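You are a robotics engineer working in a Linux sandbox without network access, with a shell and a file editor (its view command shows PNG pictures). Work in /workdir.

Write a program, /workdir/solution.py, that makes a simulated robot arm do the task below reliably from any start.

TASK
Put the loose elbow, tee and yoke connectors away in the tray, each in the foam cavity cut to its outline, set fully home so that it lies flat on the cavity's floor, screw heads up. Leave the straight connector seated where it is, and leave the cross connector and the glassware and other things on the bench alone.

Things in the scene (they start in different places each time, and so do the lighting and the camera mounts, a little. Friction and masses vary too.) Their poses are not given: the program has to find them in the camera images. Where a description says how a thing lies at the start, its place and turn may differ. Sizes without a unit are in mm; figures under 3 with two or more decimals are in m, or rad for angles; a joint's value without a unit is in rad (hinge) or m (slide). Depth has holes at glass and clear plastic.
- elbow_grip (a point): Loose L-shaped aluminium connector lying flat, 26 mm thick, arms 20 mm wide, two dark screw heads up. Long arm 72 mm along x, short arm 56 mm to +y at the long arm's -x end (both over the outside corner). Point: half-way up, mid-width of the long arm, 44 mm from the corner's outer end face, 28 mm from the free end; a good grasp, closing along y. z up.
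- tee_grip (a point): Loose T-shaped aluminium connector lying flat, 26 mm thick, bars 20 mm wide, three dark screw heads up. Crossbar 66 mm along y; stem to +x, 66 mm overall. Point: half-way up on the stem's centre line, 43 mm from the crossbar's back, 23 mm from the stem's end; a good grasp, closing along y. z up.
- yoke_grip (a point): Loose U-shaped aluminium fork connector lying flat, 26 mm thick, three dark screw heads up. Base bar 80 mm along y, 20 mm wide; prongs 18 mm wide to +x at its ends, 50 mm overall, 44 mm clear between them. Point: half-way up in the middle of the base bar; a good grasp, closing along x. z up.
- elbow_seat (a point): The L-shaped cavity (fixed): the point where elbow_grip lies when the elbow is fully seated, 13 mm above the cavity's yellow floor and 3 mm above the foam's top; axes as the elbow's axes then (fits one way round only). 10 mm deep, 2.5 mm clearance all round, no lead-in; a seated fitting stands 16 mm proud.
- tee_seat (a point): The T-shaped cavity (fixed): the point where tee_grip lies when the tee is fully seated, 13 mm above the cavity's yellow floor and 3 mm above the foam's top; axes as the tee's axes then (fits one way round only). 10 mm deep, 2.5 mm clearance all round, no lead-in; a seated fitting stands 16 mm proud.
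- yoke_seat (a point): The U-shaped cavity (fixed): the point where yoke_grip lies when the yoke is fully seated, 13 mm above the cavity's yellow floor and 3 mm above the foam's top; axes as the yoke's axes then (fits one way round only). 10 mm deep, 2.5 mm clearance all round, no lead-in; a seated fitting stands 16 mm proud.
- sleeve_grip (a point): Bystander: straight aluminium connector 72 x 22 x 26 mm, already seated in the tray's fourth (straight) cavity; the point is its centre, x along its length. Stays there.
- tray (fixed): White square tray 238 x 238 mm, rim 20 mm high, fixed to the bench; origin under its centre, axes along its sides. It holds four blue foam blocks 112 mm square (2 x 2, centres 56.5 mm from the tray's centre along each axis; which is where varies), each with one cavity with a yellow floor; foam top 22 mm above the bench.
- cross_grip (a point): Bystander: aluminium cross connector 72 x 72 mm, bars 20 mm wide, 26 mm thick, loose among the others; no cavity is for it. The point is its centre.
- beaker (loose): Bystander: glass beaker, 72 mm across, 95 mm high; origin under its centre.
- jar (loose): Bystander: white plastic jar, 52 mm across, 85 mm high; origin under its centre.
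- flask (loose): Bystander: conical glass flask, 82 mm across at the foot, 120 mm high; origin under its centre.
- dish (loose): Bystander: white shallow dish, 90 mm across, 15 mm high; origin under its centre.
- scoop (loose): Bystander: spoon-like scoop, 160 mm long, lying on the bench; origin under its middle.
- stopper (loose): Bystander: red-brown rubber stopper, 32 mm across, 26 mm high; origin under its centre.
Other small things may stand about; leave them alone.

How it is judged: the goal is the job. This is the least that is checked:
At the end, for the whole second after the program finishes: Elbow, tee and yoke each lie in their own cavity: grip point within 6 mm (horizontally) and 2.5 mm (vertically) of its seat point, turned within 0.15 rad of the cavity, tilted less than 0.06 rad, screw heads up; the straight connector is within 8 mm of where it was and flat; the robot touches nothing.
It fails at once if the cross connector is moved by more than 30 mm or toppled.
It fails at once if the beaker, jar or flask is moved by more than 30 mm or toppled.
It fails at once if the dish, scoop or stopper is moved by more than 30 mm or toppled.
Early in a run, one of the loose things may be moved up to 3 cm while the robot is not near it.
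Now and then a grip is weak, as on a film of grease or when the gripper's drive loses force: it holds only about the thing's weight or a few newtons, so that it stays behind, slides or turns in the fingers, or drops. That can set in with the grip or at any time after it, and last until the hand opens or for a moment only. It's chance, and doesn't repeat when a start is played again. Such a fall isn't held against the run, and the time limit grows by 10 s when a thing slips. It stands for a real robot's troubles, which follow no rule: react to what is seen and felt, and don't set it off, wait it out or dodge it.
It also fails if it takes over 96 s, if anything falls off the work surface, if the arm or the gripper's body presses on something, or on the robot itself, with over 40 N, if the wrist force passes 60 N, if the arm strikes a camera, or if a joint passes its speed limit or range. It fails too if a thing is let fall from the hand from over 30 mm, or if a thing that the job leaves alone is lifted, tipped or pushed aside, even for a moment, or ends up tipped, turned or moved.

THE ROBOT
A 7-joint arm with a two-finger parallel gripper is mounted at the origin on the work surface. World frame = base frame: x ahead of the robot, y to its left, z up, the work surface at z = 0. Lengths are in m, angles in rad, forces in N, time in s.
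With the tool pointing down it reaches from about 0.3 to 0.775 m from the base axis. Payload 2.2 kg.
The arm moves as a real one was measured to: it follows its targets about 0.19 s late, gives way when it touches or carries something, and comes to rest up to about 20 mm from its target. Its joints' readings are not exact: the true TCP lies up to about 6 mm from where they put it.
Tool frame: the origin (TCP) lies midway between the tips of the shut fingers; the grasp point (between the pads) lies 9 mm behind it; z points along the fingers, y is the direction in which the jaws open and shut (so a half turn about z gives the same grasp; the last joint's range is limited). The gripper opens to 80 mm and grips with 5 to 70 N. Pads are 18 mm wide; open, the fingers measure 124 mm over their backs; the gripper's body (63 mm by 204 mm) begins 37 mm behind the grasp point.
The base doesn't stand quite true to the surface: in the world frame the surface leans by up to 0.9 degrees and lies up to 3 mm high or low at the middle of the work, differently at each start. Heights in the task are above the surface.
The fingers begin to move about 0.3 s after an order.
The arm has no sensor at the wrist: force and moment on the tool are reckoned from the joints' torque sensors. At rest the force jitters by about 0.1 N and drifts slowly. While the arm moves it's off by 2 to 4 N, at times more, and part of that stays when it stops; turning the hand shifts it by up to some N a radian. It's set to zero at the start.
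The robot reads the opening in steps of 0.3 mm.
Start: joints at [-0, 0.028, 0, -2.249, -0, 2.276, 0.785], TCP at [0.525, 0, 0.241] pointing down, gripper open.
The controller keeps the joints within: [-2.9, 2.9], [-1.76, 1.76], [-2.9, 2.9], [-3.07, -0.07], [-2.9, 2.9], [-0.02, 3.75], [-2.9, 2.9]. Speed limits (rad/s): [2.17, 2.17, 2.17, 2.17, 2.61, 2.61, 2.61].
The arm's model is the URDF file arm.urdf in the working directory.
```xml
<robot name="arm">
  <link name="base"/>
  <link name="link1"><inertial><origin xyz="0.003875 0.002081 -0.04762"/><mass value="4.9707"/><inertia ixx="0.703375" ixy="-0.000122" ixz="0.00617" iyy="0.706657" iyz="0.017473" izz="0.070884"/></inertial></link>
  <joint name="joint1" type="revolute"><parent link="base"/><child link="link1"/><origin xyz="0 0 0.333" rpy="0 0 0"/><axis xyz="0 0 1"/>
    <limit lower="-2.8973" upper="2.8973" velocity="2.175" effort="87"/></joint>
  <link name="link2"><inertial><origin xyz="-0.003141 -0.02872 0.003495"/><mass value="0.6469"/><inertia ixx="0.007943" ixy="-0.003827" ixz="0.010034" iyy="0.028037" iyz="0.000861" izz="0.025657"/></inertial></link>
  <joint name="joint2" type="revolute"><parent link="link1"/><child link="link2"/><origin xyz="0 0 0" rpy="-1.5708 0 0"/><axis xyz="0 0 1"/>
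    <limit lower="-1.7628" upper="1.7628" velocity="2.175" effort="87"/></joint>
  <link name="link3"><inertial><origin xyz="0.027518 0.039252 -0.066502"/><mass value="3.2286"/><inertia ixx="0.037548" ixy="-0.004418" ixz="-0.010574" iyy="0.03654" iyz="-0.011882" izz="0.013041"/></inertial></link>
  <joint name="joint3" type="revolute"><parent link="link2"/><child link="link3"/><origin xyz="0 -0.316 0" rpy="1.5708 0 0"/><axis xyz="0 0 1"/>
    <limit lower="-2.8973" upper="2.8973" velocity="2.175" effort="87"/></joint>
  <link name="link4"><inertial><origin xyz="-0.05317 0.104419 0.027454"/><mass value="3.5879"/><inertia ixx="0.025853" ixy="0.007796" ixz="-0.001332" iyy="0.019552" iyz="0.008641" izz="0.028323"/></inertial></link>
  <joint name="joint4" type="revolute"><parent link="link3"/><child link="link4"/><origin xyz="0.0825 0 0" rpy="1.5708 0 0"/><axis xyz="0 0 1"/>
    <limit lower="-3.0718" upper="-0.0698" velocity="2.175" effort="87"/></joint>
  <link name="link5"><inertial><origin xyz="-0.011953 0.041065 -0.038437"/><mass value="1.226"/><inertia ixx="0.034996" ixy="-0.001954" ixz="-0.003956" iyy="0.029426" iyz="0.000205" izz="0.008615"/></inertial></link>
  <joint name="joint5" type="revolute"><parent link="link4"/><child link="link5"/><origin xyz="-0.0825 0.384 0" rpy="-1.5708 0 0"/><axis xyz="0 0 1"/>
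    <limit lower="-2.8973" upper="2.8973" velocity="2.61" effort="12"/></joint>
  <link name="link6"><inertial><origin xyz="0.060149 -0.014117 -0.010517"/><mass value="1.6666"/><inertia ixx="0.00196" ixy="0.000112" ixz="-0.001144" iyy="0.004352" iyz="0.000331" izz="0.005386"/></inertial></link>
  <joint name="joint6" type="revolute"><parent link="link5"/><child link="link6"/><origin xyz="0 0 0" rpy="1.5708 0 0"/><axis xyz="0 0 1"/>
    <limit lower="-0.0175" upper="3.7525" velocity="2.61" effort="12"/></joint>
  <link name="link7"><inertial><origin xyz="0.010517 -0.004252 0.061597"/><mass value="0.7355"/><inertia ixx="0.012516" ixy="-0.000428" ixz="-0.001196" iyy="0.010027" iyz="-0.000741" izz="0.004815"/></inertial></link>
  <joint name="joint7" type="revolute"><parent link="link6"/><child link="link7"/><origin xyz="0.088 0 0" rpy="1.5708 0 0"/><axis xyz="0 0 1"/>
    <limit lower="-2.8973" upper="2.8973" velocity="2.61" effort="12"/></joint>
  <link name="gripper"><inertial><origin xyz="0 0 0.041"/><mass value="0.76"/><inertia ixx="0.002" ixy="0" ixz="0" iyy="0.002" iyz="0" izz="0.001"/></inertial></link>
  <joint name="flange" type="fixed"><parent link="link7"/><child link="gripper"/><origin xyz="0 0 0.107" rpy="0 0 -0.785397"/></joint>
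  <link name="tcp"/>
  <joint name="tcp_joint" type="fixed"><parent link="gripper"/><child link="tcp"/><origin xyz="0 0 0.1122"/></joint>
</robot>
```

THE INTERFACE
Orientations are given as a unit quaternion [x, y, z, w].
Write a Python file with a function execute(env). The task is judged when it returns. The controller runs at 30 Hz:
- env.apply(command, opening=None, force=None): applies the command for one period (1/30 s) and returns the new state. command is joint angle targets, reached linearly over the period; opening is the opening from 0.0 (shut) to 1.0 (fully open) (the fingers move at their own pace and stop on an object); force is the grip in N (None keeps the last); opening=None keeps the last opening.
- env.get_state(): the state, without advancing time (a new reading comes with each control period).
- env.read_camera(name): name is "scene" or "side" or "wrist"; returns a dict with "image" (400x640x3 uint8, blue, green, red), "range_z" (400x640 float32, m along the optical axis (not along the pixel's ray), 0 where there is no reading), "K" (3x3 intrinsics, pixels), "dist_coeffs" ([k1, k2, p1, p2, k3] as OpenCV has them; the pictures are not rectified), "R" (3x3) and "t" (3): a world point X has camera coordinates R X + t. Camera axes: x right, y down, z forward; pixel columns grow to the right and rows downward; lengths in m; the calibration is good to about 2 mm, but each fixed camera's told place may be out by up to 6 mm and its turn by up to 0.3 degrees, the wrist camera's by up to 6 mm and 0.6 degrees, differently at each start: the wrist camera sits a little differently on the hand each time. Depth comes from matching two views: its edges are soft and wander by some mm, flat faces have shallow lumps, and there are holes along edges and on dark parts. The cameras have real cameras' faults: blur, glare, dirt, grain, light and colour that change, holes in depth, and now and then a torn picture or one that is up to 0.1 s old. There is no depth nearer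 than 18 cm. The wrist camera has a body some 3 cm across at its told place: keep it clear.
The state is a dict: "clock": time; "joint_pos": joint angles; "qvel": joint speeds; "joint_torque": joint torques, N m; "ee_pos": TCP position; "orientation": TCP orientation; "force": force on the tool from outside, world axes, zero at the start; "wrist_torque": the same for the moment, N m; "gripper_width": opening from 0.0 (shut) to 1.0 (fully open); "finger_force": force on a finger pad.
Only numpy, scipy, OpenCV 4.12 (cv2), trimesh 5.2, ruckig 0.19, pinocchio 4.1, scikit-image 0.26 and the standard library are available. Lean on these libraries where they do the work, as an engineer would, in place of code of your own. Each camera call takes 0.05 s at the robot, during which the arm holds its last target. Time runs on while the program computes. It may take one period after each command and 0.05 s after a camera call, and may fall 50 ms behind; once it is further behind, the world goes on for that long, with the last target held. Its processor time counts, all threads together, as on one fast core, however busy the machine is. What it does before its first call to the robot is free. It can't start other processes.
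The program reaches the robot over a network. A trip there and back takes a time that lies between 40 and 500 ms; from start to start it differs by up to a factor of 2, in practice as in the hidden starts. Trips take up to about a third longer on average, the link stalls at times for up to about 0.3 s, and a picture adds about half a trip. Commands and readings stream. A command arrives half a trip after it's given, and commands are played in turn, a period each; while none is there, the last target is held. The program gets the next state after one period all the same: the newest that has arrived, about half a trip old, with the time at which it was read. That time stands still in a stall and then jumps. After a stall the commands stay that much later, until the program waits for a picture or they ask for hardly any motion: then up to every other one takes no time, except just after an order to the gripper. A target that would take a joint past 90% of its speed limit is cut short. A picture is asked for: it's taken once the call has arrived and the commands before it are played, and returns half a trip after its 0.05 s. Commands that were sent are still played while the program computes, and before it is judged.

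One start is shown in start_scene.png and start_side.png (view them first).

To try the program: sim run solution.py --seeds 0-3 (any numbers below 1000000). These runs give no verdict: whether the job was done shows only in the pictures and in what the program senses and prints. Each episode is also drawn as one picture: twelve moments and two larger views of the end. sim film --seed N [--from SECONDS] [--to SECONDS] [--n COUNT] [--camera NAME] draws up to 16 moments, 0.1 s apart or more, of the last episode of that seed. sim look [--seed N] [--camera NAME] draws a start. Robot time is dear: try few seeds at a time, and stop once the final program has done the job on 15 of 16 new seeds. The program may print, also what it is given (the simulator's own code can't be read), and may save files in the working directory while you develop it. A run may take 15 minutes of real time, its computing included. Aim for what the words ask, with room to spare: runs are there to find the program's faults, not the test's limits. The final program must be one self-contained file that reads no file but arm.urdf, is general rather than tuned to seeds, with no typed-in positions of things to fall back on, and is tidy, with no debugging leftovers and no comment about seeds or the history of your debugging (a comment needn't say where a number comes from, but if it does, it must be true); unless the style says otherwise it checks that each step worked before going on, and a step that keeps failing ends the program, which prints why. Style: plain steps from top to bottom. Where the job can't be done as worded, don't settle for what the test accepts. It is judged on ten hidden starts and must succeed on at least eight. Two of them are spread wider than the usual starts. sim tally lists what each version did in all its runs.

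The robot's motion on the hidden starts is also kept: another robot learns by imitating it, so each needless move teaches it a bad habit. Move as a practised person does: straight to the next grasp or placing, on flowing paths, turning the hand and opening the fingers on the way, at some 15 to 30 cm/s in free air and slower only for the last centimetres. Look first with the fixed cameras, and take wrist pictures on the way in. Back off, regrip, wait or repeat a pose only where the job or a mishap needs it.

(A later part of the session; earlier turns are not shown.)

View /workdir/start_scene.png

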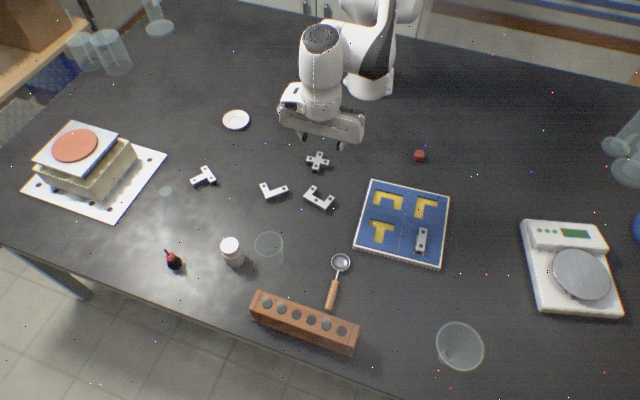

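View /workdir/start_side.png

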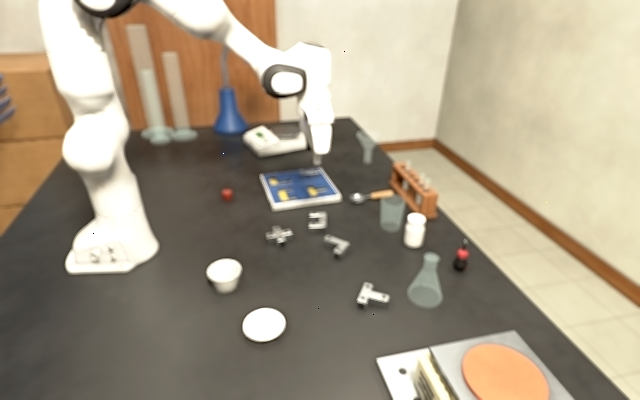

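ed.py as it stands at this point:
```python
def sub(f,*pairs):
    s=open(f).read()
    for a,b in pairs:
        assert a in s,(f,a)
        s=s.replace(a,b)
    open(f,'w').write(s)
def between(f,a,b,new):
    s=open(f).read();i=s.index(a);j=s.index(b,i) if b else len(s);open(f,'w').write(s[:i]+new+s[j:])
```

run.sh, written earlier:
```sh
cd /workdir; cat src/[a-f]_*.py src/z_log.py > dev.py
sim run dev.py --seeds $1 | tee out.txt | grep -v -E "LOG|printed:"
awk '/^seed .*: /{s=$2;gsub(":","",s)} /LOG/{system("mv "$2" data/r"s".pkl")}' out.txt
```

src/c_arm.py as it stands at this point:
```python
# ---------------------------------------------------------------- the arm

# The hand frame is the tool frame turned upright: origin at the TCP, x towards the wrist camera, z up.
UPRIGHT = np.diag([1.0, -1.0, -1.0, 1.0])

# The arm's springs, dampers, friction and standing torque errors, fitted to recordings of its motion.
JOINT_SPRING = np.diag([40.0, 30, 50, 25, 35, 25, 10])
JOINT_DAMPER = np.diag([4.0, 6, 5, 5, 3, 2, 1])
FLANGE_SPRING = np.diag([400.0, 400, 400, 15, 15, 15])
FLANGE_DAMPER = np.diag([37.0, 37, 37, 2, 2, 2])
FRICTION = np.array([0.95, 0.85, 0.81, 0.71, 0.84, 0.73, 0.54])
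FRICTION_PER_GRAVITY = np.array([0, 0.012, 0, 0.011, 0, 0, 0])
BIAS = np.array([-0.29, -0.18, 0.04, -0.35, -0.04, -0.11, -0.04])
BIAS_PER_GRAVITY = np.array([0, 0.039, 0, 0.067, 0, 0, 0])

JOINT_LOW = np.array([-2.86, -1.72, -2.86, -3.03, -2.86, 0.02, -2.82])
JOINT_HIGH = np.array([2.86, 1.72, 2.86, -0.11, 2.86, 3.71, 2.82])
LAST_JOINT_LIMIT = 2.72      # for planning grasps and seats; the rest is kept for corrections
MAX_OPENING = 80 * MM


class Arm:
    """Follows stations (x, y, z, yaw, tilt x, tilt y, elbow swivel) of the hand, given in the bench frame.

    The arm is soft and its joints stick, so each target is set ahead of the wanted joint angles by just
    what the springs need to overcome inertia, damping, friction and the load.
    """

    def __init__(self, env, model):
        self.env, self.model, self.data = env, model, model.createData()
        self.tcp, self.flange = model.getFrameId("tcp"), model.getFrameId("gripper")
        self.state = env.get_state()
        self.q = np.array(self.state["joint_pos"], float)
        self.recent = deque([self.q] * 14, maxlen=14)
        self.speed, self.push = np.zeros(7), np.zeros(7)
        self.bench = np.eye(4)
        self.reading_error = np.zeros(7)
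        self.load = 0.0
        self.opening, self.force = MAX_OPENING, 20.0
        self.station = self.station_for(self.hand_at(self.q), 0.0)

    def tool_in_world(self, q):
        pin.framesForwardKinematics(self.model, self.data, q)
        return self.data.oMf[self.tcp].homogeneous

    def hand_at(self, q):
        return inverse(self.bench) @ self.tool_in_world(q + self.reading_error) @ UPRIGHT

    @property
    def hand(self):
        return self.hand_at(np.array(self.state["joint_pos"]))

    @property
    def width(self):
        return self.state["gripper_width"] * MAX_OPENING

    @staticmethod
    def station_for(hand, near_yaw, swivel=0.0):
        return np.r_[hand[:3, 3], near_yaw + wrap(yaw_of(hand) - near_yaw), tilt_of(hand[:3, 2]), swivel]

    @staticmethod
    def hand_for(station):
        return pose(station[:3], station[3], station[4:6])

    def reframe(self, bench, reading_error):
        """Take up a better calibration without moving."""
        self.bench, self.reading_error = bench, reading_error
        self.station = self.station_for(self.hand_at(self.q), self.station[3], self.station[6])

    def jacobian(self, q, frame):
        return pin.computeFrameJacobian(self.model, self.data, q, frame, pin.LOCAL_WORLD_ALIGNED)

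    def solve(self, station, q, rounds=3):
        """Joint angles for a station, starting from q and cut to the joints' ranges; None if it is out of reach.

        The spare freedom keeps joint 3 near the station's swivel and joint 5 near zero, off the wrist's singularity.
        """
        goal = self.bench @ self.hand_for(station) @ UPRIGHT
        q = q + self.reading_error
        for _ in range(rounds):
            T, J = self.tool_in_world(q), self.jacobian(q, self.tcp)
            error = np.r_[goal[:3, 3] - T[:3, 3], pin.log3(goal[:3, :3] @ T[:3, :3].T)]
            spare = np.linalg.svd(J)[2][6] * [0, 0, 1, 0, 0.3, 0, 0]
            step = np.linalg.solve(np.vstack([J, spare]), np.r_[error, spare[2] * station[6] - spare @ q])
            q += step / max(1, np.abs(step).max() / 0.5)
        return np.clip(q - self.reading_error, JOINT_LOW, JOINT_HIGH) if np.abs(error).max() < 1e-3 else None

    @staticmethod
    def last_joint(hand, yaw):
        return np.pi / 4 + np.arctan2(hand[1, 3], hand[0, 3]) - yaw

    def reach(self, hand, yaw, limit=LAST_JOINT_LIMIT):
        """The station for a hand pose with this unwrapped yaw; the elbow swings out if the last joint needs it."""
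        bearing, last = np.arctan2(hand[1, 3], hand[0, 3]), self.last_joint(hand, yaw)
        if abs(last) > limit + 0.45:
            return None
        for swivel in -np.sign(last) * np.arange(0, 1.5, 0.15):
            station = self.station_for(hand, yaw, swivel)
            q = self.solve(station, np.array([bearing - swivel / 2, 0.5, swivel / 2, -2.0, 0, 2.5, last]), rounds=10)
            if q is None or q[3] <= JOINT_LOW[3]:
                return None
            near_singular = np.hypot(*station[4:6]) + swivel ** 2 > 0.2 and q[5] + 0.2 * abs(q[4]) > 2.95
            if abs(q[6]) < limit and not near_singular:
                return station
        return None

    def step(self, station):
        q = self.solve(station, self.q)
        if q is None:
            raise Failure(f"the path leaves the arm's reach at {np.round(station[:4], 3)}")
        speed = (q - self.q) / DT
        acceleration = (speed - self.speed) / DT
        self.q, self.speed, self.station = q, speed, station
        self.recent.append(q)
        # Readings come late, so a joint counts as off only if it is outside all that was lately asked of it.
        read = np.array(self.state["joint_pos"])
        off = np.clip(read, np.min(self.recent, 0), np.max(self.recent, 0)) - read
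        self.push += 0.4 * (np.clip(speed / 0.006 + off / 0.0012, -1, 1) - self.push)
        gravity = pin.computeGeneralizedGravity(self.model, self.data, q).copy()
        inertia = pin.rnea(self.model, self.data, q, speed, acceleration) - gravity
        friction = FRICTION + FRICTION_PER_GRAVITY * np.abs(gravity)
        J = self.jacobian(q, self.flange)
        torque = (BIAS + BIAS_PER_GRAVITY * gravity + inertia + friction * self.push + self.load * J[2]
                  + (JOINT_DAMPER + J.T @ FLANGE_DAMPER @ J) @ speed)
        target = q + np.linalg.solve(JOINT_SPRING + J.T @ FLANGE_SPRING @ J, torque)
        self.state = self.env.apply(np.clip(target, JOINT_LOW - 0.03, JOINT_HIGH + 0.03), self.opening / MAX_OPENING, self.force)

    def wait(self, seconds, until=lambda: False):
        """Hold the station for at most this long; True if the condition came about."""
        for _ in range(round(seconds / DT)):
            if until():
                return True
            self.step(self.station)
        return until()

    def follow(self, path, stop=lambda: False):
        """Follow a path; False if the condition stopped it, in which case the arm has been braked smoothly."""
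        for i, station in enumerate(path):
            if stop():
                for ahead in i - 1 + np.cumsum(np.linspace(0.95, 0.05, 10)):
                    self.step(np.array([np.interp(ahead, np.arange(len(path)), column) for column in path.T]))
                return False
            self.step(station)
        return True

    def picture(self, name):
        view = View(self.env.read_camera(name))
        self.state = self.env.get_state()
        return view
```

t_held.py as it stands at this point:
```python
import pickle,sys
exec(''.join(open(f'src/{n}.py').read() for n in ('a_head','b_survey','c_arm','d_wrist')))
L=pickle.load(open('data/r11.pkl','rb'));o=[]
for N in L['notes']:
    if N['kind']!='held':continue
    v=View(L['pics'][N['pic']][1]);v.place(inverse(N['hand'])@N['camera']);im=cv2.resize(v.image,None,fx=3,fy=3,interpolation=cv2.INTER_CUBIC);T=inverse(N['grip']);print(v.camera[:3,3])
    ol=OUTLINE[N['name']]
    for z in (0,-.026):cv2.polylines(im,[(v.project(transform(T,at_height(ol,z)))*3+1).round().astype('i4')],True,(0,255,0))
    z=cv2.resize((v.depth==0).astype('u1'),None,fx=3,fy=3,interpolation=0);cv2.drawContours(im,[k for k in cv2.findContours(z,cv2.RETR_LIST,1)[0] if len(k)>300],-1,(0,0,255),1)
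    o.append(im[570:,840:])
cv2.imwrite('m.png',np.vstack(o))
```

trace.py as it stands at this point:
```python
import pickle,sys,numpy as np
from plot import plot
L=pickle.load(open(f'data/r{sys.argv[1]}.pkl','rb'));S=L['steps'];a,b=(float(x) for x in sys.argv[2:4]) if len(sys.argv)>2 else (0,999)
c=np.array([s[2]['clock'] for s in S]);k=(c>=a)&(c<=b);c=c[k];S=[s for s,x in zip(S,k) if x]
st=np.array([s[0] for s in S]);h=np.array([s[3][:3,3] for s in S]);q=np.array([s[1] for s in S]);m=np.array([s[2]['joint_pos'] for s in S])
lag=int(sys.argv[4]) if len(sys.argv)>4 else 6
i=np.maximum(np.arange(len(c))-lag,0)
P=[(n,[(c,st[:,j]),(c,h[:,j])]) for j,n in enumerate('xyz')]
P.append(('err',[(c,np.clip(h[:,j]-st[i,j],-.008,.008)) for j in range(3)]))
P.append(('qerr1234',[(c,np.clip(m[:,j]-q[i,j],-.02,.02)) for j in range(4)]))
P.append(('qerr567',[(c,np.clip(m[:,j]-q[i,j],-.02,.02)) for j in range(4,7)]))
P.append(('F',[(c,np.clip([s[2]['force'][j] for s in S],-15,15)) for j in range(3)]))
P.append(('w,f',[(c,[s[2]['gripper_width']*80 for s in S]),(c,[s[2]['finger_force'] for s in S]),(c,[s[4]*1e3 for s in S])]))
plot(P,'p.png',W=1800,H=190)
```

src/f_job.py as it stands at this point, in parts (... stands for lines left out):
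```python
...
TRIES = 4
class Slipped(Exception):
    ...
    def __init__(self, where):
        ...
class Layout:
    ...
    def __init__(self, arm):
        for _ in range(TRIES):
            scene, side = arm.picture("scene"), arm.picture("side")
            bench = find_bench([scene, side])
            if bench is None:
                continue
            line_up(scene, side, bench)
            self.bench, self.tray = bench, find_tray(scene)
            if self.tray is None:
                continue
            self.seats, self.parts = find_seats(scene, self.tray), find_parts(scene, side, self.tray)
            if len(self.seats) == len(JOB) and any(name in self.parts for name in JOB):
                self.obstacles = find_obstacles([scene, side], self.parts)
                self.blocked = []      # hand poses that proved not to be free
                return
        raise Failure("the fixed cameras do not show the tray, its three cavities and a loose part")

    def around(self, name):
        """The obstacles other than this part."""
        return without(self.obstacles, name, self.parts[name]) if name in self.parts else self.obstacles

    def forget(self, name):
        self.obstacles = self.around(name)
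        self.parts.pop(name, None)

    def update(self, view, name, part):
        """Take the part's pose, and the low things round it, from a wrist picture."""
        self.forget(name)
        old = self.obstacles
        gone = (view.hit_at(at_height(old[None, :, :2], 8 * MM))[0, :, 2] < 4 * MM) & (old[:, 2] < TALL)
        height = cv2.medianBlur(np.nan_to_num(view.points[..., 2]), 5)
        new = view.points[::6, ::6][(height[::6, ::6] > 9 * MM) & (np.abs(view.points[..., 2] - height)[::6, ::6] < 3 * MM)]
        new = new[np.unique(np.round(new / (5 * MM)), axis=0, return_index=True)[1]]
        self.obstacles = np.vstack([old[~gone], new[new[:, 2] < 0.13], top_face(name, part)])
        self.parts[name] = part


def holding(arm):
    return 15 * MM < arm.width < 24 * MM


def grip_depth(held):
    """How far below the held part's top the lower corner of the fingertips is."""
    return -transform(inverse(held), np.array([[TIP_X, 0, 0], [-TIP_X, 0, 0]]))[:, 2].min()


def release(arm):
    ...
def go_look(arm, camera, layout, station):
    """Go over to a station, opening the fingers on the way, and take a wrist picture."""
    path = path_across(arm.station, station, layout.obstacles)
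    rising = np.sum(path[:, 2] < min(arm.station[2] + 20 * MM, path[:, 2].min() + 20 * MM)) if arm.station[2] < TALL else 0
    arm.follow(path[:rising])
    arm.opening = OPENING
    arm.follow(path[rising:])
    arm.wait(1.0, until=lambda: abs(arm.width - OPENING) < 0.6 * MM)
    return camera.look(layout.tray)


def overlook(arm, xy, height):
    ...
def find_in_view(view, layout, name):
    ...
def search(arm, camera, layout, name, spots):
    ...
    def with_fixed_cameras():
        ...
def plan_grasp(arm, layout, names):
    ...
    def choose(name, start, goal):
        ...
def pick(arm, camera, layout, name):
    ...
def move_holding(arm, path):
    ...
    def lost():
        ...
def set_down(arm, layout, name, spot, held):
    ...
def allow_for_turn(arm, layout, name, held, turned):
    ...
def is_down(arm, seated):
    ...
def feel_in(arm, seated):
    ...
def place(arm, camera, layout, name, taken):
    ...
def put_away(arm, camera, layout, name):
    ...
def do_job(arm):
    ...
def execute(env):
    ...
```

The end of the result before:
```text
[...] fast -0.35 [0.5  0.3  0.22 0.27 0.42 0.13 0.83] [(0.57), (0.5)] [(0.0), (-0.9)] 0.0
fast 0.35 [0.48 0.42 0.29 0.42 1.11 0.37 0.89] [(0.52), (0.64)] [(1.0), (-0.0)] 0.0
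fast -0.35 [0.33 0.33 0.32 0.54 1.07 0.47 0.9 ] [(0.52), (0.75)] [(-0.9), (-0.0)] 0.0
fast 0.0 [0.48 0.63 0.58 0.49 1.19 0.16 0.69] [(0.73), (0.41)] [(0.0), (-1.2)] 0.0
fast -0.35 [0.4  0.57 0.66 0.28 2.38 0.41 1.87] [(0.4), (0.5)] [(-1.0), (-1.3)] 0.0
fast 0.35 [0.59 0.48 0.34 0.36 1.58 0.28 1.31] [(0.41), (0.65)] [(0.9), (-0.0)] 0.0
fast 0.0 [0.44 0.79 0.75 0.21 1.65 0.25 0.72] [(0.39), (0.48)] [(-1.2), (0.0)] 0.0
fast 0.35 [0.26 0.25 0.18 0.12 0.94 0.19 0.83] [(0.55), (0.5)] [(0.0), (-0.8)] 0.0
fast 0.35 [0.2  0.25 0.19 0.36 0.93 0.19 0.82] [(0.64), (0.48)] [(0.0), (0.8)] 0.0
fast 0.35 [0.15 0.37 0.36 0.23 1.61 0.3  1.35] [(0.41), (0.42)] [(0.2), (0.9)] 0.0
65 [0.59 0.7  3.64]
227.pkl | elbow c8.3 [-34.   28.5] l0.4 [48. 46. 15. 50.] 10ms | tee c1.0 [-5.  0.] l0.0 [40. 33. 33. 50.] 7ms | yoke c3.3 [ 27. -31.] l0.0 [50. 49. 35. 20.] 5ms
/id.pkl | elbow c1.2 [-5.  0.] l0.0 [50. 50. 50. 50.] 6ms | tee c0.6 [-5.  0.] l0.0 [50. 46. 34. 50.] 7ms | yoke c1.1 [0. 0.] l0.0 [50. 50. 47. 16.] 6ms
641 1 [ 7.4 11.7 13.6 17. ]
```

```bash
cd /workdir; export OMP_NUM_THREADS=1 OPENBLAS_NUM_THREADS=1; python - <<'E'
from ed import *
between('src/c_arm.py','        for swivel in -np.sign','    def step(','''        widest = np.interp(np.linalg.norm(hand[:2, 3]), (0.35, 0.7), (0.4, 1.4))
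        for swivel in -np.sign(last) * np.arange(0, widest, 0.15):
            station = self.station_for(hand, yaw, swivel)
            q = self.solve(station, np.array([bearing - swivel / 2, 0.5, swivel / 2, -2.0, 0, 2.5, last]), rounds=10)
            if q is None or q[3] <= JOINT_LOW[3]:
                return None
            if abs(q[6]) < limit:
                near_singular = np.hypot(*station[4:6]) > 0.2 and q[5] + 0.2 * abs(q[4]) > 2.95
                return None if near_singular else station
        return None

''')
E
python t_ik.py | sed 's/np.float64//g'; python t_plan.py | tail -3; bash run.sh 2,20,21,22
```

```text
fast -0.35 [0.22 0.24 0.11 0.34 0.47 0.17 0.82] [(0.5), (0.7)] [(0.0), (-0.0)] 0.0
fast -0.35 [0.47 0.28 0.19 0.27 0.42 0.12 0.83] [(0.57), (0.5)] [(0.0), (-0.8)] 0.0
109 [0.58 0.66 0.83]
227.pkl | NONE | tee c1.0 [-5.  0.] l0.0 [40. 33. 33. 50.] 6ms | yoke c3.3 [ 27. -31.] l0.0 [50. 49. 35. 20.] 5ms
/id.pkl | elbow c1.2 [-5.  0.] l0.0 [50. 50. 50. 50.] 6ms | tee c0.6 [-5.  0.] l0.0 [50. 46. 34. 50.] 6ms | yoke c1.1 [0. 0.] l0.0 [50. 50. 47. 16.] 5ms
629 1 [ 5.6 11.4 13.7 17.1]
seed 2: ran (44.67 s, 0.91 s of it while the program computed)
  peaks (forces smoothed over 0.04 s; joint_speed as a share of its limit): {'wrist_N': 6.9, 'joint_speed': 0.66}
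      5.1 tee grip [ -5.1   0.  -12. ] err [ 0.1  0.1  0.5 -1.6] moved [ 9. 21.] room [39. 32. 32. 50.] sw 0.0 ff 50
      8.0  inhand [-0.7  0.  -0.   9.7 -0.7] hover err [ 0.1 -0.3 -0.3  3. ]
     10.0  release err [-0.1  0.1  4.  -1.3]
     14.9 yoke grip [ 28.1 -31.2 -12.6] err [-1.   0.6 -0.1  0.3] moved [ 3. -4.] room [37. 39. 34. 50.] sw 0.0 ff 12
     18.5  inhand [-0.3 -0.2  0.2  2.2 -0.7] hover err [ 0.1 -0.3 -0.6 -8.5]
     20.6  release err [ 0.1 -0.2  4.3  0.4]
     26.7 elbow grip [-32.3  27.3 -10.1] err [-0.1  2.1 -0.9 -0.7] moved [ 4. -3.] room [31. 30. 14. 50.] sw -1.1 ff 43
    The elbow is hemmed in, so it is moved clear first.
     30.0  release err [-0.2  1.8  2.5 -0.7]
     35.1 elbow grip [ -5.4  -0.1 -11.6] err [ 0.3 -0.2  0.9  0.3] moved [-4.  4.] room [45. 37. 17. 50.] sw 0.0 ff 50
     38.8  inhand [ 0.8 -0.1 -0.1 -1.9 -1.8] hover err [ 0.2 -0.1  0.   6.4]
     40.8  release err [-0.1  0.3  3.8 -1.1]
     43.2  final elbow z [37.3 38.3 39.4] valid 1.0 screws True
     43.2  final tee z [37.3 38.2 39.3] valid 1.0 screws True
     43.2  final yoke z [37.1 38.1 39.1] valid 0.99 screws True
    Elbow, tee and yoke are seated.
seed 20: ran (21.32 s, 0.75 s of it while the program computed)
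  peaks (forces smoothed over 0.04 s; joint_speed as a share of its limit): {'wrist_N': 6.97, 'joint_speed': 0.68}
      4.5 elbow grip [ -4.9   0.  -12.1] err [ 0.1 -0.1  0.4 -1. ] moved [2. 5.] room [50. 50. 50. 50.] sw 0.0 ff 50
      6.6  inhand [-0.2  0.2 -0.1  0.7  2. ] hover err [ 0.1 -0.5  0.1  1.1]
      8.7  release err [1.  0.4 4.9 0.3]
     14.1 yoke grip [  0.3   0.8 -12.2] err [-0.6  0.6  0.3 -0.2] moved [0. 2.] room [48. 42. 32. 50.] sw 0.0 ff 50
     17.2  inhand [ 0.4  0.2 -0.3  0.9  0.5] hover err [-0.1  0.1 -0.4 -6.2]
     19.3  release err [ 0.5  0.5  3.8 -0.4]
    Stopped: no grasp of the tee is within reach and clear of the things around.
seed 21: ran (37.72 s, 0.88 s of it while the program computed)
  peaks (forces smoothed over 0.04 s; joint_speed as a share of its limit): {'wrist_N': 6.57, 'joint_speed': 0.55}
      4.4 tee grip [ -5.4  -0.1 -12. ] err [0.4 0.1 0.5 0.4] moved [-2.  3.] room [50. 50. 38. 50.] sw 0.0 ff 50
      7.1  inhand [ 0.2  0.2 -0.5 -9.7  1.7] hover err [ 0.3  0.1 -0.3  6.1]
      9.2  release err [-0.3  0.4  3.8 -0.6]
     14.6 elbow grip [ -5.4  -0.  -12.2] err [ 0.1  0.4  0.3 -1.2] moved [1. 2.] room [32. 34. 47. 50.] sw 0.0 ff 40
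     17.0  inhand [-0.8  0.3 -0.1  2.7 -1. ] hover err [ 0.1 -0.4 -0.4  4.8]
     19.0  release err [-0.1  0.1  3.9 -0.9]
     24.2 yoke grip [  0.1  -0.4 -12.2] err [ 0.2  0.4  0.3 -0.4] moved [23.  1.] room [50. 50. 34. 50.] sw 0.0 ff 41
    The yoke has slipped out of the fingers.
     28.2 yoke grip [  0.1  -0.4 -12.2] err [ 0.2  0.3  0.3 -0.4] moved [-3.  2.] room [50. 50. 33. 50.] sw 0.0 ff 50
     31.9  inhand [-0.3  0.3 -0.   5.7  8.9] hover err [-0.7 -0.  -1.1  6.4]
     33.9  release err [ 0.2 -0.3  4.  -0.1]
     36.3  final elbow z [37.3 38.2 39.2] valid 0.96 screws True
     36.3  final tee z [37.2 38.1 39.1] valid 1.0 screws True
     36.3  final yoke z [37.1 38.1 39.1] valid 0.99 screws True
    Elbow, tee and yoke are seated.
seed 22: ran (34.48 s, 0.77 s of it while the program computed)
  peaks (forces smoothed over 0.04 s; joint_speed as a share of its limit): {'wrist_N': 5.77, 'joint_speed': 0.71}
      5.0 elbow grip [ -4.6   0.1 -12.2] err [ 0.1  0.4  0.3 -0.6] moved [ 4. -0.] room [27. 23. 32. 50.] sw 0.0 ff 50
      7.5  inhand [0.4 0.  0.1 1.8 1.3] hover err [-0.6  0.9  1.  -5.9]
      9.5  release err [ 1.   0.4  4.1 -0.4]
     14.6 yoke grip [  0.2  -1.  -12.5] err [-0.7  0.7  0.  -0.4] moved [ 5. -4.] room [24. 17. 31. 50.] sw 0.0 ff 42
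     18.5  inhand [-0.1  0.   0.1 -1.5  3.9] hover err [-1.2  0.3  0.1 -8.8]
     20.6  release err [-0.  -0.1  4.  -1. ]
     25.8 tee grip [ -4.8   0.  -12.4] err [0.  0.2 0.1 0.2] moved [ 5. -3.] room [49. 45. 37. 47.] sw 0.0 ff 50
     28.0  inhand [-0.4 -0.4  0.2 12.1 -6.9] hover err [-0.6  0.6  0.6 -8.6]
     30.6  release err [1.2 0.6 8.3 0.2]
     33.0  final elbow z [34.9 38.1 39. ] valid 0.96 screws True
     33.0  final tee z [37.6 38.5 39.5] valid 1.0 screws True
     33.0  final yoke z [37.2 38.1 39.2] valid 1.0 screws True
    Elbow, tee and yoke are seated.
seed 2 drawn, picture: /workdir/pics/film_38_2.png
seed 20 drawn, picture: /workdir/pics/film_38_20.png
seed 21 drawn, picture: /workdir/pics/film_38_21.png
seed 22 drawn, picture: /workdir/pics/film_38_22.png
4 run
```

```bash
cd /workdir; export OMP_NUM_THREADS=1 OPENBLAS_NUM_THREADS=1; cat > t_room2.py <<'E'
import pickle,sys
exec(''.join(open(f'src/{n}.py').read() for n in ('a_head','b_survey','c_arm','d_wrist','e_plan','f_job')))
np.set_printoptions(precision=0,suppress=True,linewidth=160)
L=pickle.load(open(f'data/r{sys.argv[1]}.pkl','rb'));n=sys.argv[2]
class A:
    def __init__(s):s.i=-1
    def picture(s,n):s.i+=1;return View(L['pics'][s.i][1])
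lay=Layout(A())
for g,c in list(grips(n))[::3]:print(g[:3,3]*1e3,round(yaw_of(g),1),clearances(lay.parts[n]@g,lay.around(n),OPENING)*1e3)
part=lay.parts[n];v=View(L['pics'][0][1]);v.place(inverse(lay.bench)@v.told)
g=grid_about(part[:2,3],.22,.0005);im=v.colour_at(at_height(g,0.026)).astype('u1');px=lambda p:((p[...,:2]-g[0,0])/.0005)[...,::-1].round().astype('i4')
for o in lay.around(n):cv2.putText(im,'%d'%round(o[2]*100),tuple(px(o)+[-3,3]),0,.27,(0,255,255) if o[2]<.05 else (0,0,255))
cv2.polylines(im,[px(transform(part,at_height(OUTLINE[n],0.)))],True,(0,200,0),1)
cv2.imwrite('m.png',im)
E
python t_room2.py 20 tee; python trace.py 22 27 32 7
```

View /workdir/m.png

View /workdir/p.png

```text
[ -5.   0. -12.] 0.0 [27. 19. 34. 50.]
[ -5.   0. -12.] 3.1 [27. 19. 34. 13.]
[  4.   0. -12.] 0.0 [27. 19. 34. 50.]
[  4.   0. -12.] 3.1 [27. 19. 34. 19.]
[ 13.   0. -12.] 0.0 [27. 20. 34. 50.]
[ 13.   0. -12.] 3.1 [27. 20. 34. 26.]
[-33.  25. -12.] 1.6 [20. 14.  0. 38.]
[-33.  25. -12.] -1.6 [20. 14.  0. 50.]
[-33. -25. -12.] 1.6 [29. 24.  0. 31.]
[-33. -25. -12.] -1.6 [29. 24.  0. 50.]
```

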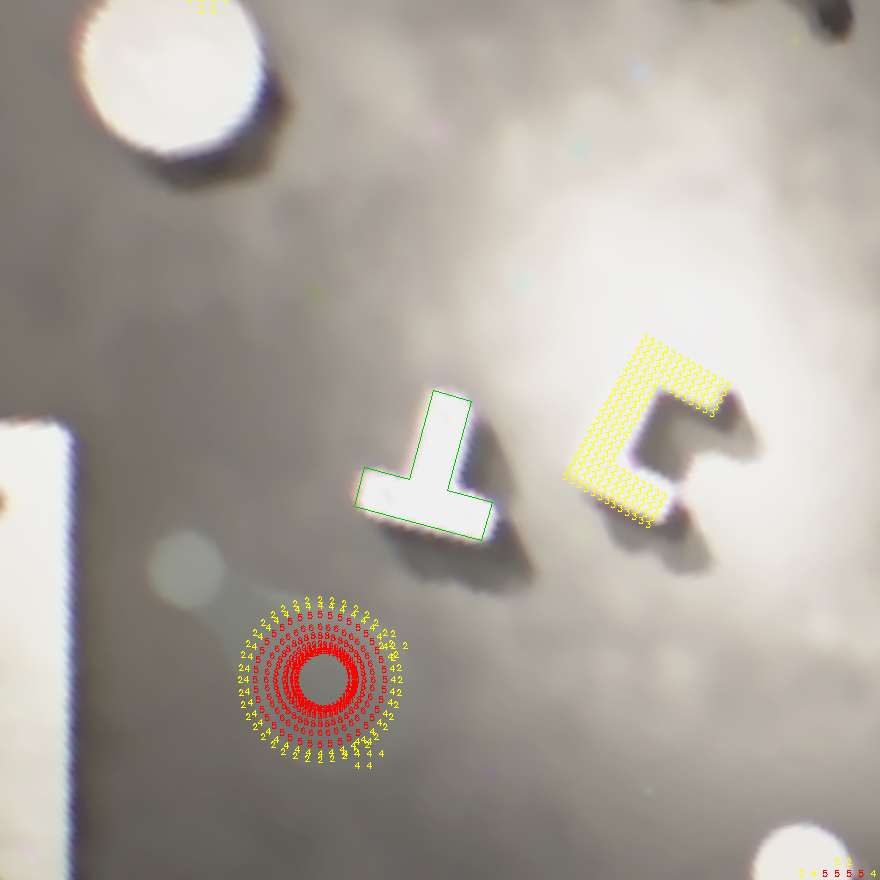

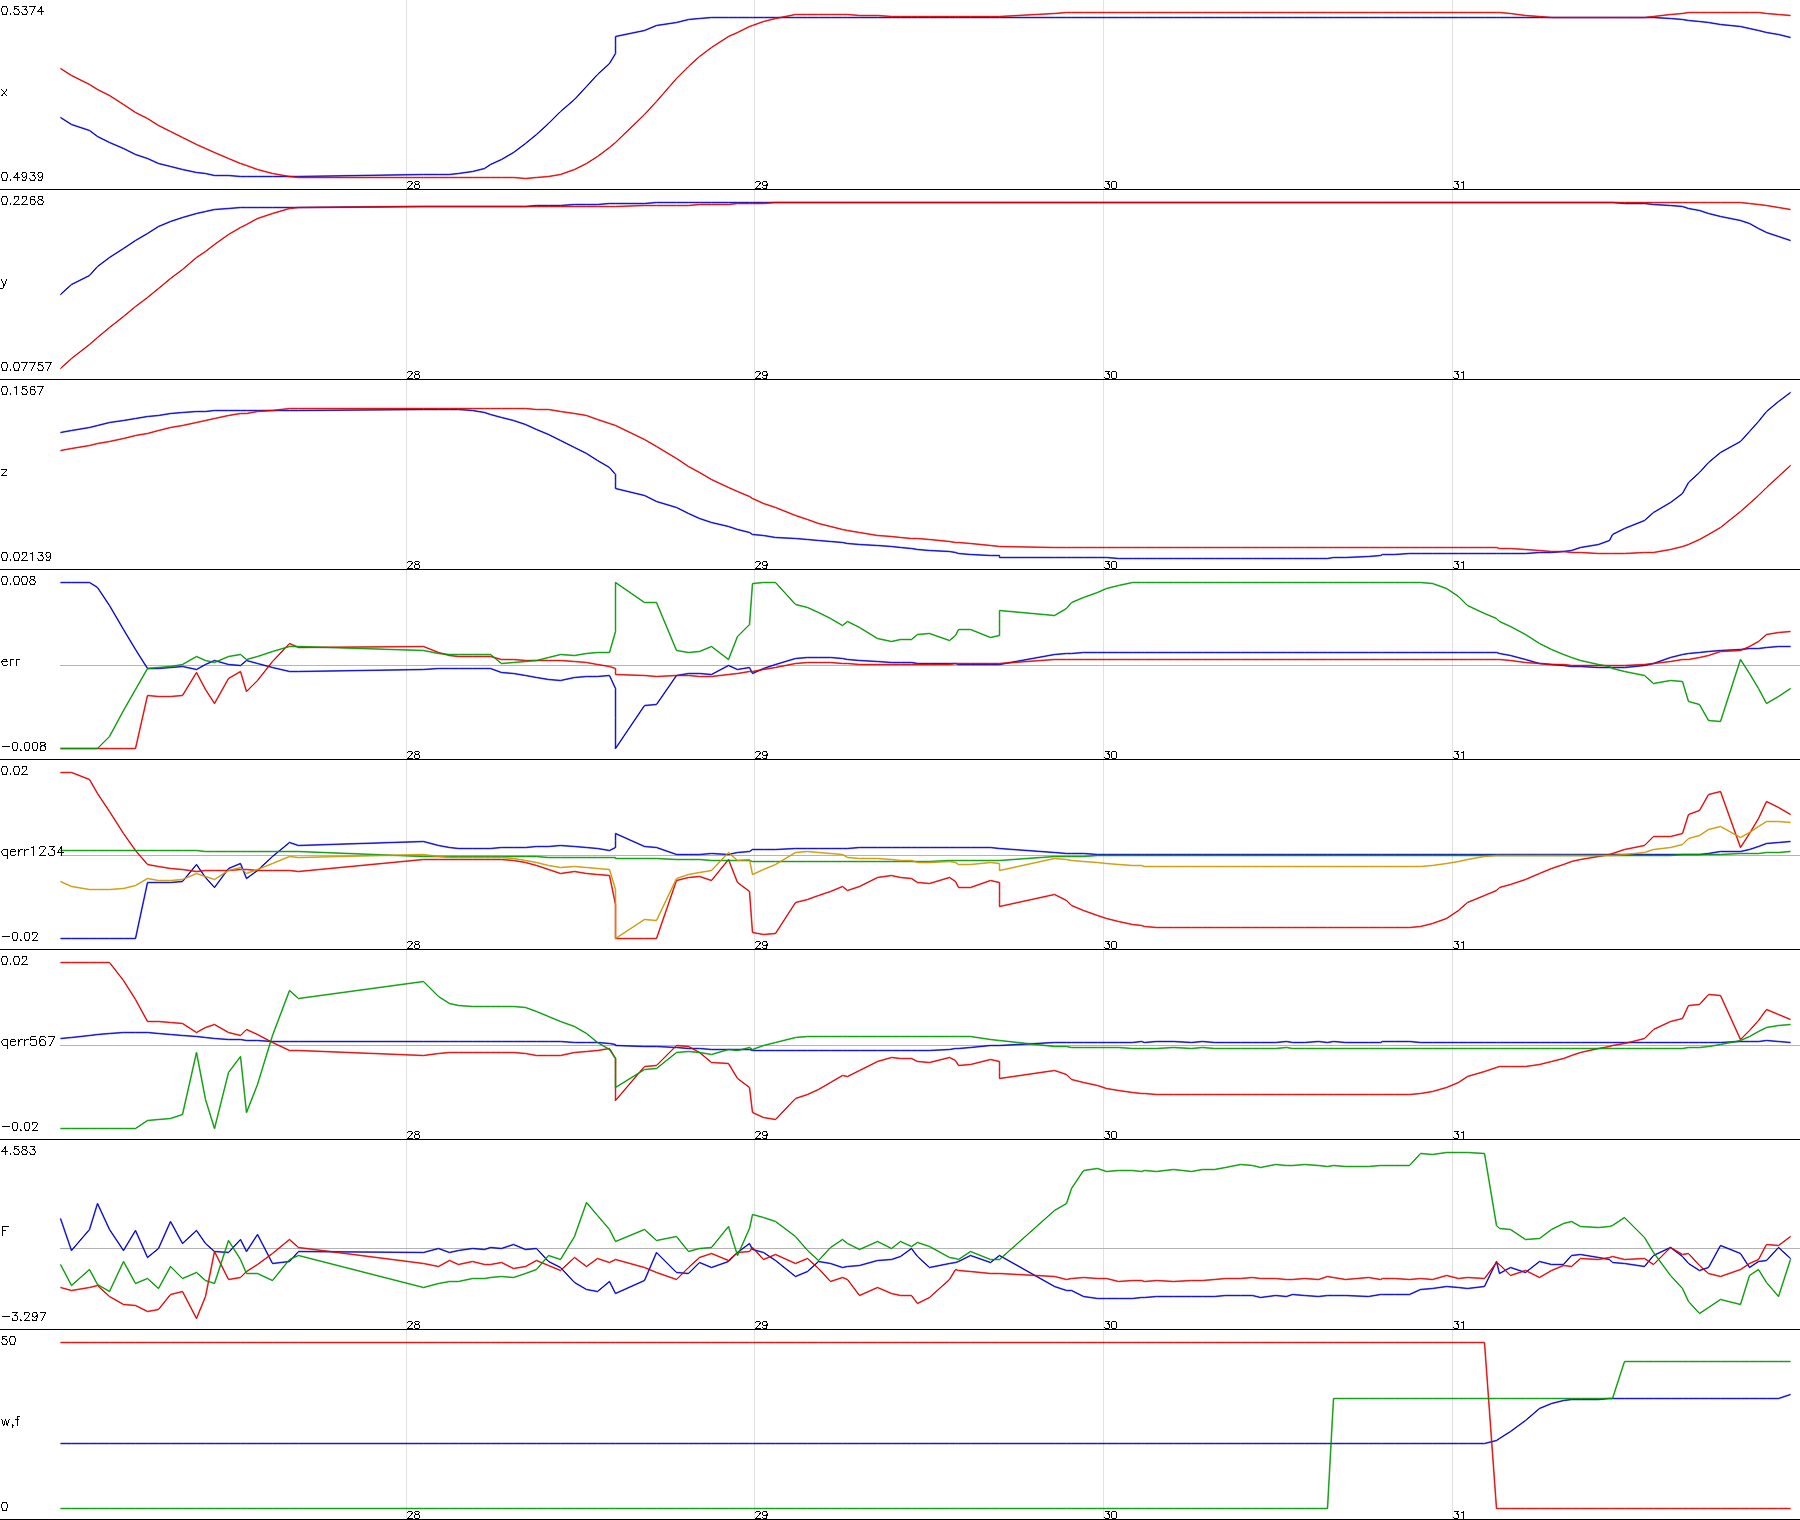

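```bash
cd /workdir; export OMP_NUM_THREADS=1 OPENBLAS_NUM_THREADS=1; python - <<'E'
from ed import *
f='src/f_job.py'
between(f,'    def around(','def holding','''    def around(self, name):
        """The obstacles other than this part."""
        obstacles = np.vstack([self.obstacles, self.close_to.get(name, np.empty((0, 3)))])
        return without(obstacles, name, self.parts[name]) if name in self.parts else obstacles

    def forget(self, name):
        self.close_to.pop(name, None)
        self.obstacles = self.around(name)
        self.parts.pop(name, None)

    def update(self, view, name, part):
        """Take the part's pose and the things round it from a wrist picture."""
        self.forget(name)
        old = self.obstacles
        gone = (view.hit_at(at_height(old[None, :, :2], 8 * MM))[0, :, 2] < 4 * MM) & (old[:, 2] < TALL)
        height = cv2.medianBlur(np.nan_to_num(view.points[..., 2]), 5)[::6, ::6]
        new = view.points[::6, ::6]
        new = new[(height > 9 * MM) & (height < 0.13) & (np.abs(new[..., 2] - height) < 3 * MM)]
        self.close_to[name] = new[np.unique(np.round(new / (5 * MM)), axis=0, return_index=True)[1]]
        self.obstacles = np.vstack([old[~gone], top_face(name, part)])
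        self.parts[name] = part


''')
sub(f,("                self.blocked = []      # hand poses that proved not to be free\n","                self.close_to = {}     # what the wrist camera saw round each part\n                self.blocked = []      # hand poses that proved not to be free\n"),
("path = path_across(arm.station, station, layout.obstacles)","path = path_across(arm.station, station, np.vstack([layout.obstacles, *layout.close_to.values()]))"))
E
bash run.sh 20,23-27
```

```text
seed 20: ran (34.94 s, 0.72 s of it while the program computed)
  peaks (forces smoothed over 0.04 s; joint_speed as a share of its limit): {'wrist_N': 6.01, 'joint_speed': 0.68}
      4.6 elbow grip [ -4.9   0.  -12.1] err [ 0.1 -0.1  0.4 -0.8] moved [2. 4.] room [50. 50. 50. 50.] sw 0.0 ff 50
      6.6  inhand [-0.6  0.3 -0.4 -5.  -0.7] hover err [ 0.1 -0.5  0.1  1.1]
      8.7  release err [1.1 0.5 4.6 0.1]
     14.1 yoke grip [  0.3   0.9 -12.4] err [-0.7  0.6  0.1 -0.2] moved [-0.  2.] room [37. 39. 32. 50.] sw 0.0 ff 40
     17.2  inhand [ 0.3  0.2 -0.5 -0.8  2.9] hover err [-0.   0.2 -0.3 -6.2]
     19.2  release err [ 0.6  0.6  3.5 -1.8]
     25.2 tee grip [ -4.   -0.2 -12.7] err [-1.   0.5 -0.2  0.6] moved [-19.  -7.] room [50. 50. 50. 50.] sw 0.0 ff 50
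     28.8  inhand [-0.   0.1 -0.   2.3  0.7] hover err [ 0.8  0.5  0.6 -8.8]
     30.9  release err [0.3 1.1 4.1 0.8]
     33.5  final elbow z [37.2 38.1 39. ] valid 0.99 screws True
     33.5  final tee z [37.2 38.  38.9] valid 0.99 screws True
     33.5  final yoke z [36.8 38.  38.9] valid 1.0 screws True
    Elbow, tee and yoke are seated.
seed 23: ran (36.76 s, 0.75 s of it while the program computed)
  peaks (forces smoothed over 0.04 s; joint_speed as a share of its limit): {'wrist_N': 6.15, 'joint_speed': 0.65}
      4.4 tee grip [ -5.5  -0.  -11.8] err [0.5 0.1 0.7 0.2] moved [4. 2.] room [50. 50. 23. 50.] sw 0.0 ff 43
      7.5  inhand [ 0.5  0.1  0.  -1.4 -0.5] hover err [-0.5  0.4 -0.3  8.5]
      9.5  release err [-0.3  0.1  4.1 -0.1]
     15.0 elbow grip [ 17.4   0.2 -12.4] err [-0.1  0.5  0.1 -1.8] moved [-0. -0.] room [ 9.  7. 32. 50.] sw 0.0 ff 50
     18.7  inhand [-0.7  0.4  0.5  0.7  2.4] hover err [ 1.6 -0.6  0.1 -4.8]
     20.9  release err [0.8 0.5 4.8 0.9]
     27.5 yoke grip [ -0.2   0.6 -12.2] err [0.5 0.4 0.3 0. ] moved [-14. -11.] room [50. 50. 19. 50.] sw 0.0 ff 50
     30.8  inhand [-1.1  0.3 -0.2  3.7  1. ] hover err [-0.7  0.7  0.4  1. ]
     32.9  release err [ 0.9  0.9  4.5 -1.4]
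     35.3  final elbow z [37.1 38.2 39.2] valid 0.93 screws True
     35.3  final tee z [37.3 38.2 39.1] valid 1.0 screws True
     35.3  final yoke z [36.1 37.9 38.9] valid 0.98 screws True
    Elbow, tee and yoke are seated.
seed 24: ran (91.19 s, 1.43 s of it while the program computed)
  peaks (forces smoothed over 0.04 s; joint_speed as a share of its limit): {'wrist_N': 6.35, 'joint_speed': 0.67}
      5.2 yoke grip [ -0.1   0.4 -12.2] err [-0.   0.4  0.3 -1. ] moved [2. 3.] room [50. 50. 36. 50.] sw 0.0 ff 50
      8.2  inhand [ 0.6  0.5 -0.2 10.5 -2.1] hover err [ 0.5  0.5 -0.  -2.1]
     10.3  release err [ 0.6  0.2  4.2 -1.8]
     16.1 elbow grip [ -4.9   0.1 -12.1] err [-0.1  0.1  0.4 -0.4] moved [28. -1.] room [50. 50. 31. 50.] sw 0.0 ff 41
    The elbow has slipped out of the fingers.
     20.5 elbow grip [ -4.7   0.2 -12. ] err [-0.1  0.3  0.5  0.3] moved [0. 0.] room [35. 38. 31. 50.] sw 0.0 ff 40
     23.7  inhand [ 1.   0.6 -0.2  2.7  1.1] hover err [ 0.9  0.3  0.  -5.8]
     25.8  release err [0.6 0.2 4.1 0.1]
     32.0 tee grip [-32.9 -24.7 -12.1] err [ 0.3 -0.1  0.4  0.3] moved [0. 1.] room [50. 50. 50. 35.] sw 0.0 ff 50
     35.0  inhand None
     35.5  inhand [ 0.6  1.   0.2 -4.3 -2.6] hover err [ 0.2 -0.2  0.1  1.1]
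    The tee's cavity is not clear to see.
     40.1  release err [-0.4 -0.8  2.  -0.6]
     43.9 tee grip [-33.  -24.6 -12.1] err [0.4 0.  0.4 0.5] moved [-1. -1.] room [50. 50. 50. 35.] sw 0.0 ff 50
     47.0  inhand None
     47.6  inhand None
    The tee's cavity is not clear to see.
     52.2  release err [-0.5 -0.8  5.9 -0.4]
     56.8 tee grip [-33.1 -24.7 -12. ] err [0.4 0.1 0.5 0.2] moved [ 0. -2.] room [50. 50. 50. 32.] sw 0.0 ff 50
     59.9  inhand None
     60.3  inhand [  0.8   0.9   0.1   6.9 -11.2] hover err [ 0.2 -0.3  0.   1.6]
    The tee's cavity is not clear to see.
     64.8  release err [0.2 0.2 2.7 0.8]
     68.8 tee grip [-32.9 -24.7 -12. ] err [ 0.3 -0.1  0.5 -0.3] moved [-1.  0.] room [50. 50. 50. 32.] sw 0.0 ff 50
     72.0  inhand [ 0.6  0.5 -0.1  6.  -4.8] hover err [ 0.3 -0.2  0.   1.3]
     72.3  inhand [  0.7   1.    0.4   6.5 -23.6] hover err [ 0.4 -0.1  0.1  1.3]
    The tee's cavity is not clear to see.
     76.9  release err [-0.4 -0.8  3.5 -0.4]
     81.0 tee grip [-32.4 -24.9 -12.1] err [ 0.  -0.6  0.4 -0.3] moved [-1. -0.] room [50. 50. 50. 31.] sw 0.0 ff 50
     84.1  inhand [ 0.7  0.6 -0.1  1.4 -4.9] hover err [ 0.2 -0.2  0.   1.3]
     84.5  inhand [ 0.7  0.6 -0.   0.7 -2. ] hover err [ 0.2 -0.2  0.   1.3]
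    The tee's cavity is not clear to see.
     89.1  release err [-0.2 -0.4  2.2  0. ]
    Stopped: the tee is not in its cavity after 5 tries.
seed 25: ran (34.57 s, 0.79 s of it while the program computed)
  peaks (forces smoothed over 0.04 s; joint_speed as a share of its limit): {'wrist_N': 5.54, 'joint_speed': 0.57}
      4.3 tee grip [ -5.3   0.1 -11.9] err [0.3 0.1 0.6 0.1] moved [5. 4.] room [50. 50. 38. 50.] sw 0.0 ff 40
      7.2  inhand [ 0.2  0.1 -1.  -5.1 -2.4] hover err [-0.4  0.6  0.3  8.6]
      9.2  release err [-1.1 -0.3  3.7 -0.7]
     14.7 elbow grip [ -5.3   0.1 -12. ] err [ 0.4  0.   0.5 -2. ] moved [1. 3.] room [50. 50. 50. 50.] sw 0.0 ff 43
     17.7  inhand [-1.000e-01 -2.000e-01 -2.000e+00 -1.100e+00  1.123e+02] hover err [-0.7  0.7  0.5  8.6]
     19.7  release err [-0.2  0.2  3.2  0.5]
     25.3 yoke grip [ 25.7  31.6 -12.5] err [-0.8  1.2 -0.  -0.6] moved [-6. 27.] room [50. 50. 46. 50.] sw 0.0 ff 50
     28.6  inhand [ 1.3  0.   0.4  1.  -1.4] hover err [-0.9  0.3 -1.3  0.1]
     30.7  release err [-0.4  0.3  4.3  0.1]
     33.1  final elbow z [36.1 38.  38.9] valid 0.99 screws True
     33.1  final tee z [36.9 38.1 39.1] valid 0.99 screws True
     33.1  final yoke z [37.  38.2 39.2] valid 1.0 screws True
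    Elbow, tee and yoke are seated.
seed 26: ran (34.33 s, 0.76 s of it while the program computed)
  peaks (forces smoothed over 0.04 s; joint_speed as a share of its limit): {'wrist_N': 5.98, 'joint_speed': 0.54}
      4.8 yoke grip [  0.    0.3 -12.2] err [ 0.2  0.2  0.3 -0.6] moved [ 2. -5.] room [41. 43. 22. 50.] sw 0.0 ff 50
      7.2  inhand [ 0.  -0.1 -0.6 -2.8 -1.1] hover err [-0.6  0.3  0.9  4.3]
      9.2  release err [ 0.1  0.9  3.3 -0.8]
     14.5 tee grip [ -5.3  -0.  -12.2] err [ 0.1  0.3  0.3 -0.6] moved [-1. -3.] room [50. 50. 40. 50.] sw 0.0 ff 50
     17.1  inhand [-0.1  0.1 -0.2 -8.3 -1.6] hover err [ 0.1 -0.7 -0.1  7.6]
     19.1  release err [-0.4  0.1  3.6 -0.9]
     24.7 elbow grip [ -5.3  -0.  -11.8] err [ 0.3  0.1  0.7 -0.3] moved [-31.  -4.] room [50. 50. 50. 50.] sw 0.0 ff 50
     28.0  inhand [ 0.1  0.1 -0.  -1.1 -0.7] hover err [-0.6  0.7  0.5  8.4]
     30.1  release err [-0.2 -0.3  4.1 -0.7]
     32.8  final elbow z [37.  38.1 39. ] valid 0.98 screws True
     32.8  final tee z [37.2 38.2 39.1] valid 1.0 screws True
     32.8  final yoke z [37.  38.  39.1] valid 1.0 screws True
    Elbow, tee and yoke are seated.
seed 27: ran (35.77 s, 0.77 s of it while the program computed)
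  peaks (forces smoothed over 0.04 s; joint_speed as a share of its limit): {'wrist_N': 6.74, 'joint_speed': 0.7}
      5.2 tee grip [ -5.    0.  -11.7] err [ 0.1  0.   0.8 -0.8] moved [-3. -2.] room [23. 27. 45. 50.] sw 0.0 ff 50
      8.0  inhand [ 0.5  0.4 -0.6 -4.1  9.1] hover err [-0.7 -0.4 -0.9  2.5]
     10.1  release err [-0.1 -0.1  3.5 -0.5]
     14.5 elbow grip [ -3.8  -0.4 -12.7] err [-1.   0.8 -0.2  0.3] moved [ 15. -18.] room [50. 50. 32. 50.] sw 0.0 ff 50
     18.1  inhand [-0.6  0.2 -0.1  4.3  1.5] hover err [ 0.3  0.3 -0.1 -8.3]
     20.2  release err [ 0.8 -0.1  3.9  1.3]
     25.6 yoke grip [  0.4  -0.8 -12.6] err [-0.9  0.2 -0.1 -0.6] moved [-1.  0.] room [50. 48. 29. 50.] sw 0.0 ff 50
     29.7  inhand [-0.1  1.  -0.1  3.8  5.7] hover err [-1.5  0.5 -1.1 -8. ]
     31.8  release err [-0.1  0.7  3.9 -0.4]
     34.3  final elbow z [36.8 38.  39. ] valid 1.0 screws True
     34.3  final tee z [37.3 38.2 39.2] valid 0.99 screws True
     34.3  final yoke z [37.1 38.  39. ] valid 1.0 screws True
    Elbow, tee and yoke are seated.
seed 20 drawn, picture: /workdir/pics/film_44_20.png
seed 23 drawn, picture: /workdir/pics/film_44_23.png
seed 24 drawn, picture: /workdir/pics/film_44_24.png
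seed 25 drawn, picture: /workdir/pics/film_44_25.png
seed 26 drawn, picture: /workdir/pics/film_44_26.png
seed 27 drawn, picture: /workdir/pics/film_44_27.png
6 run
```

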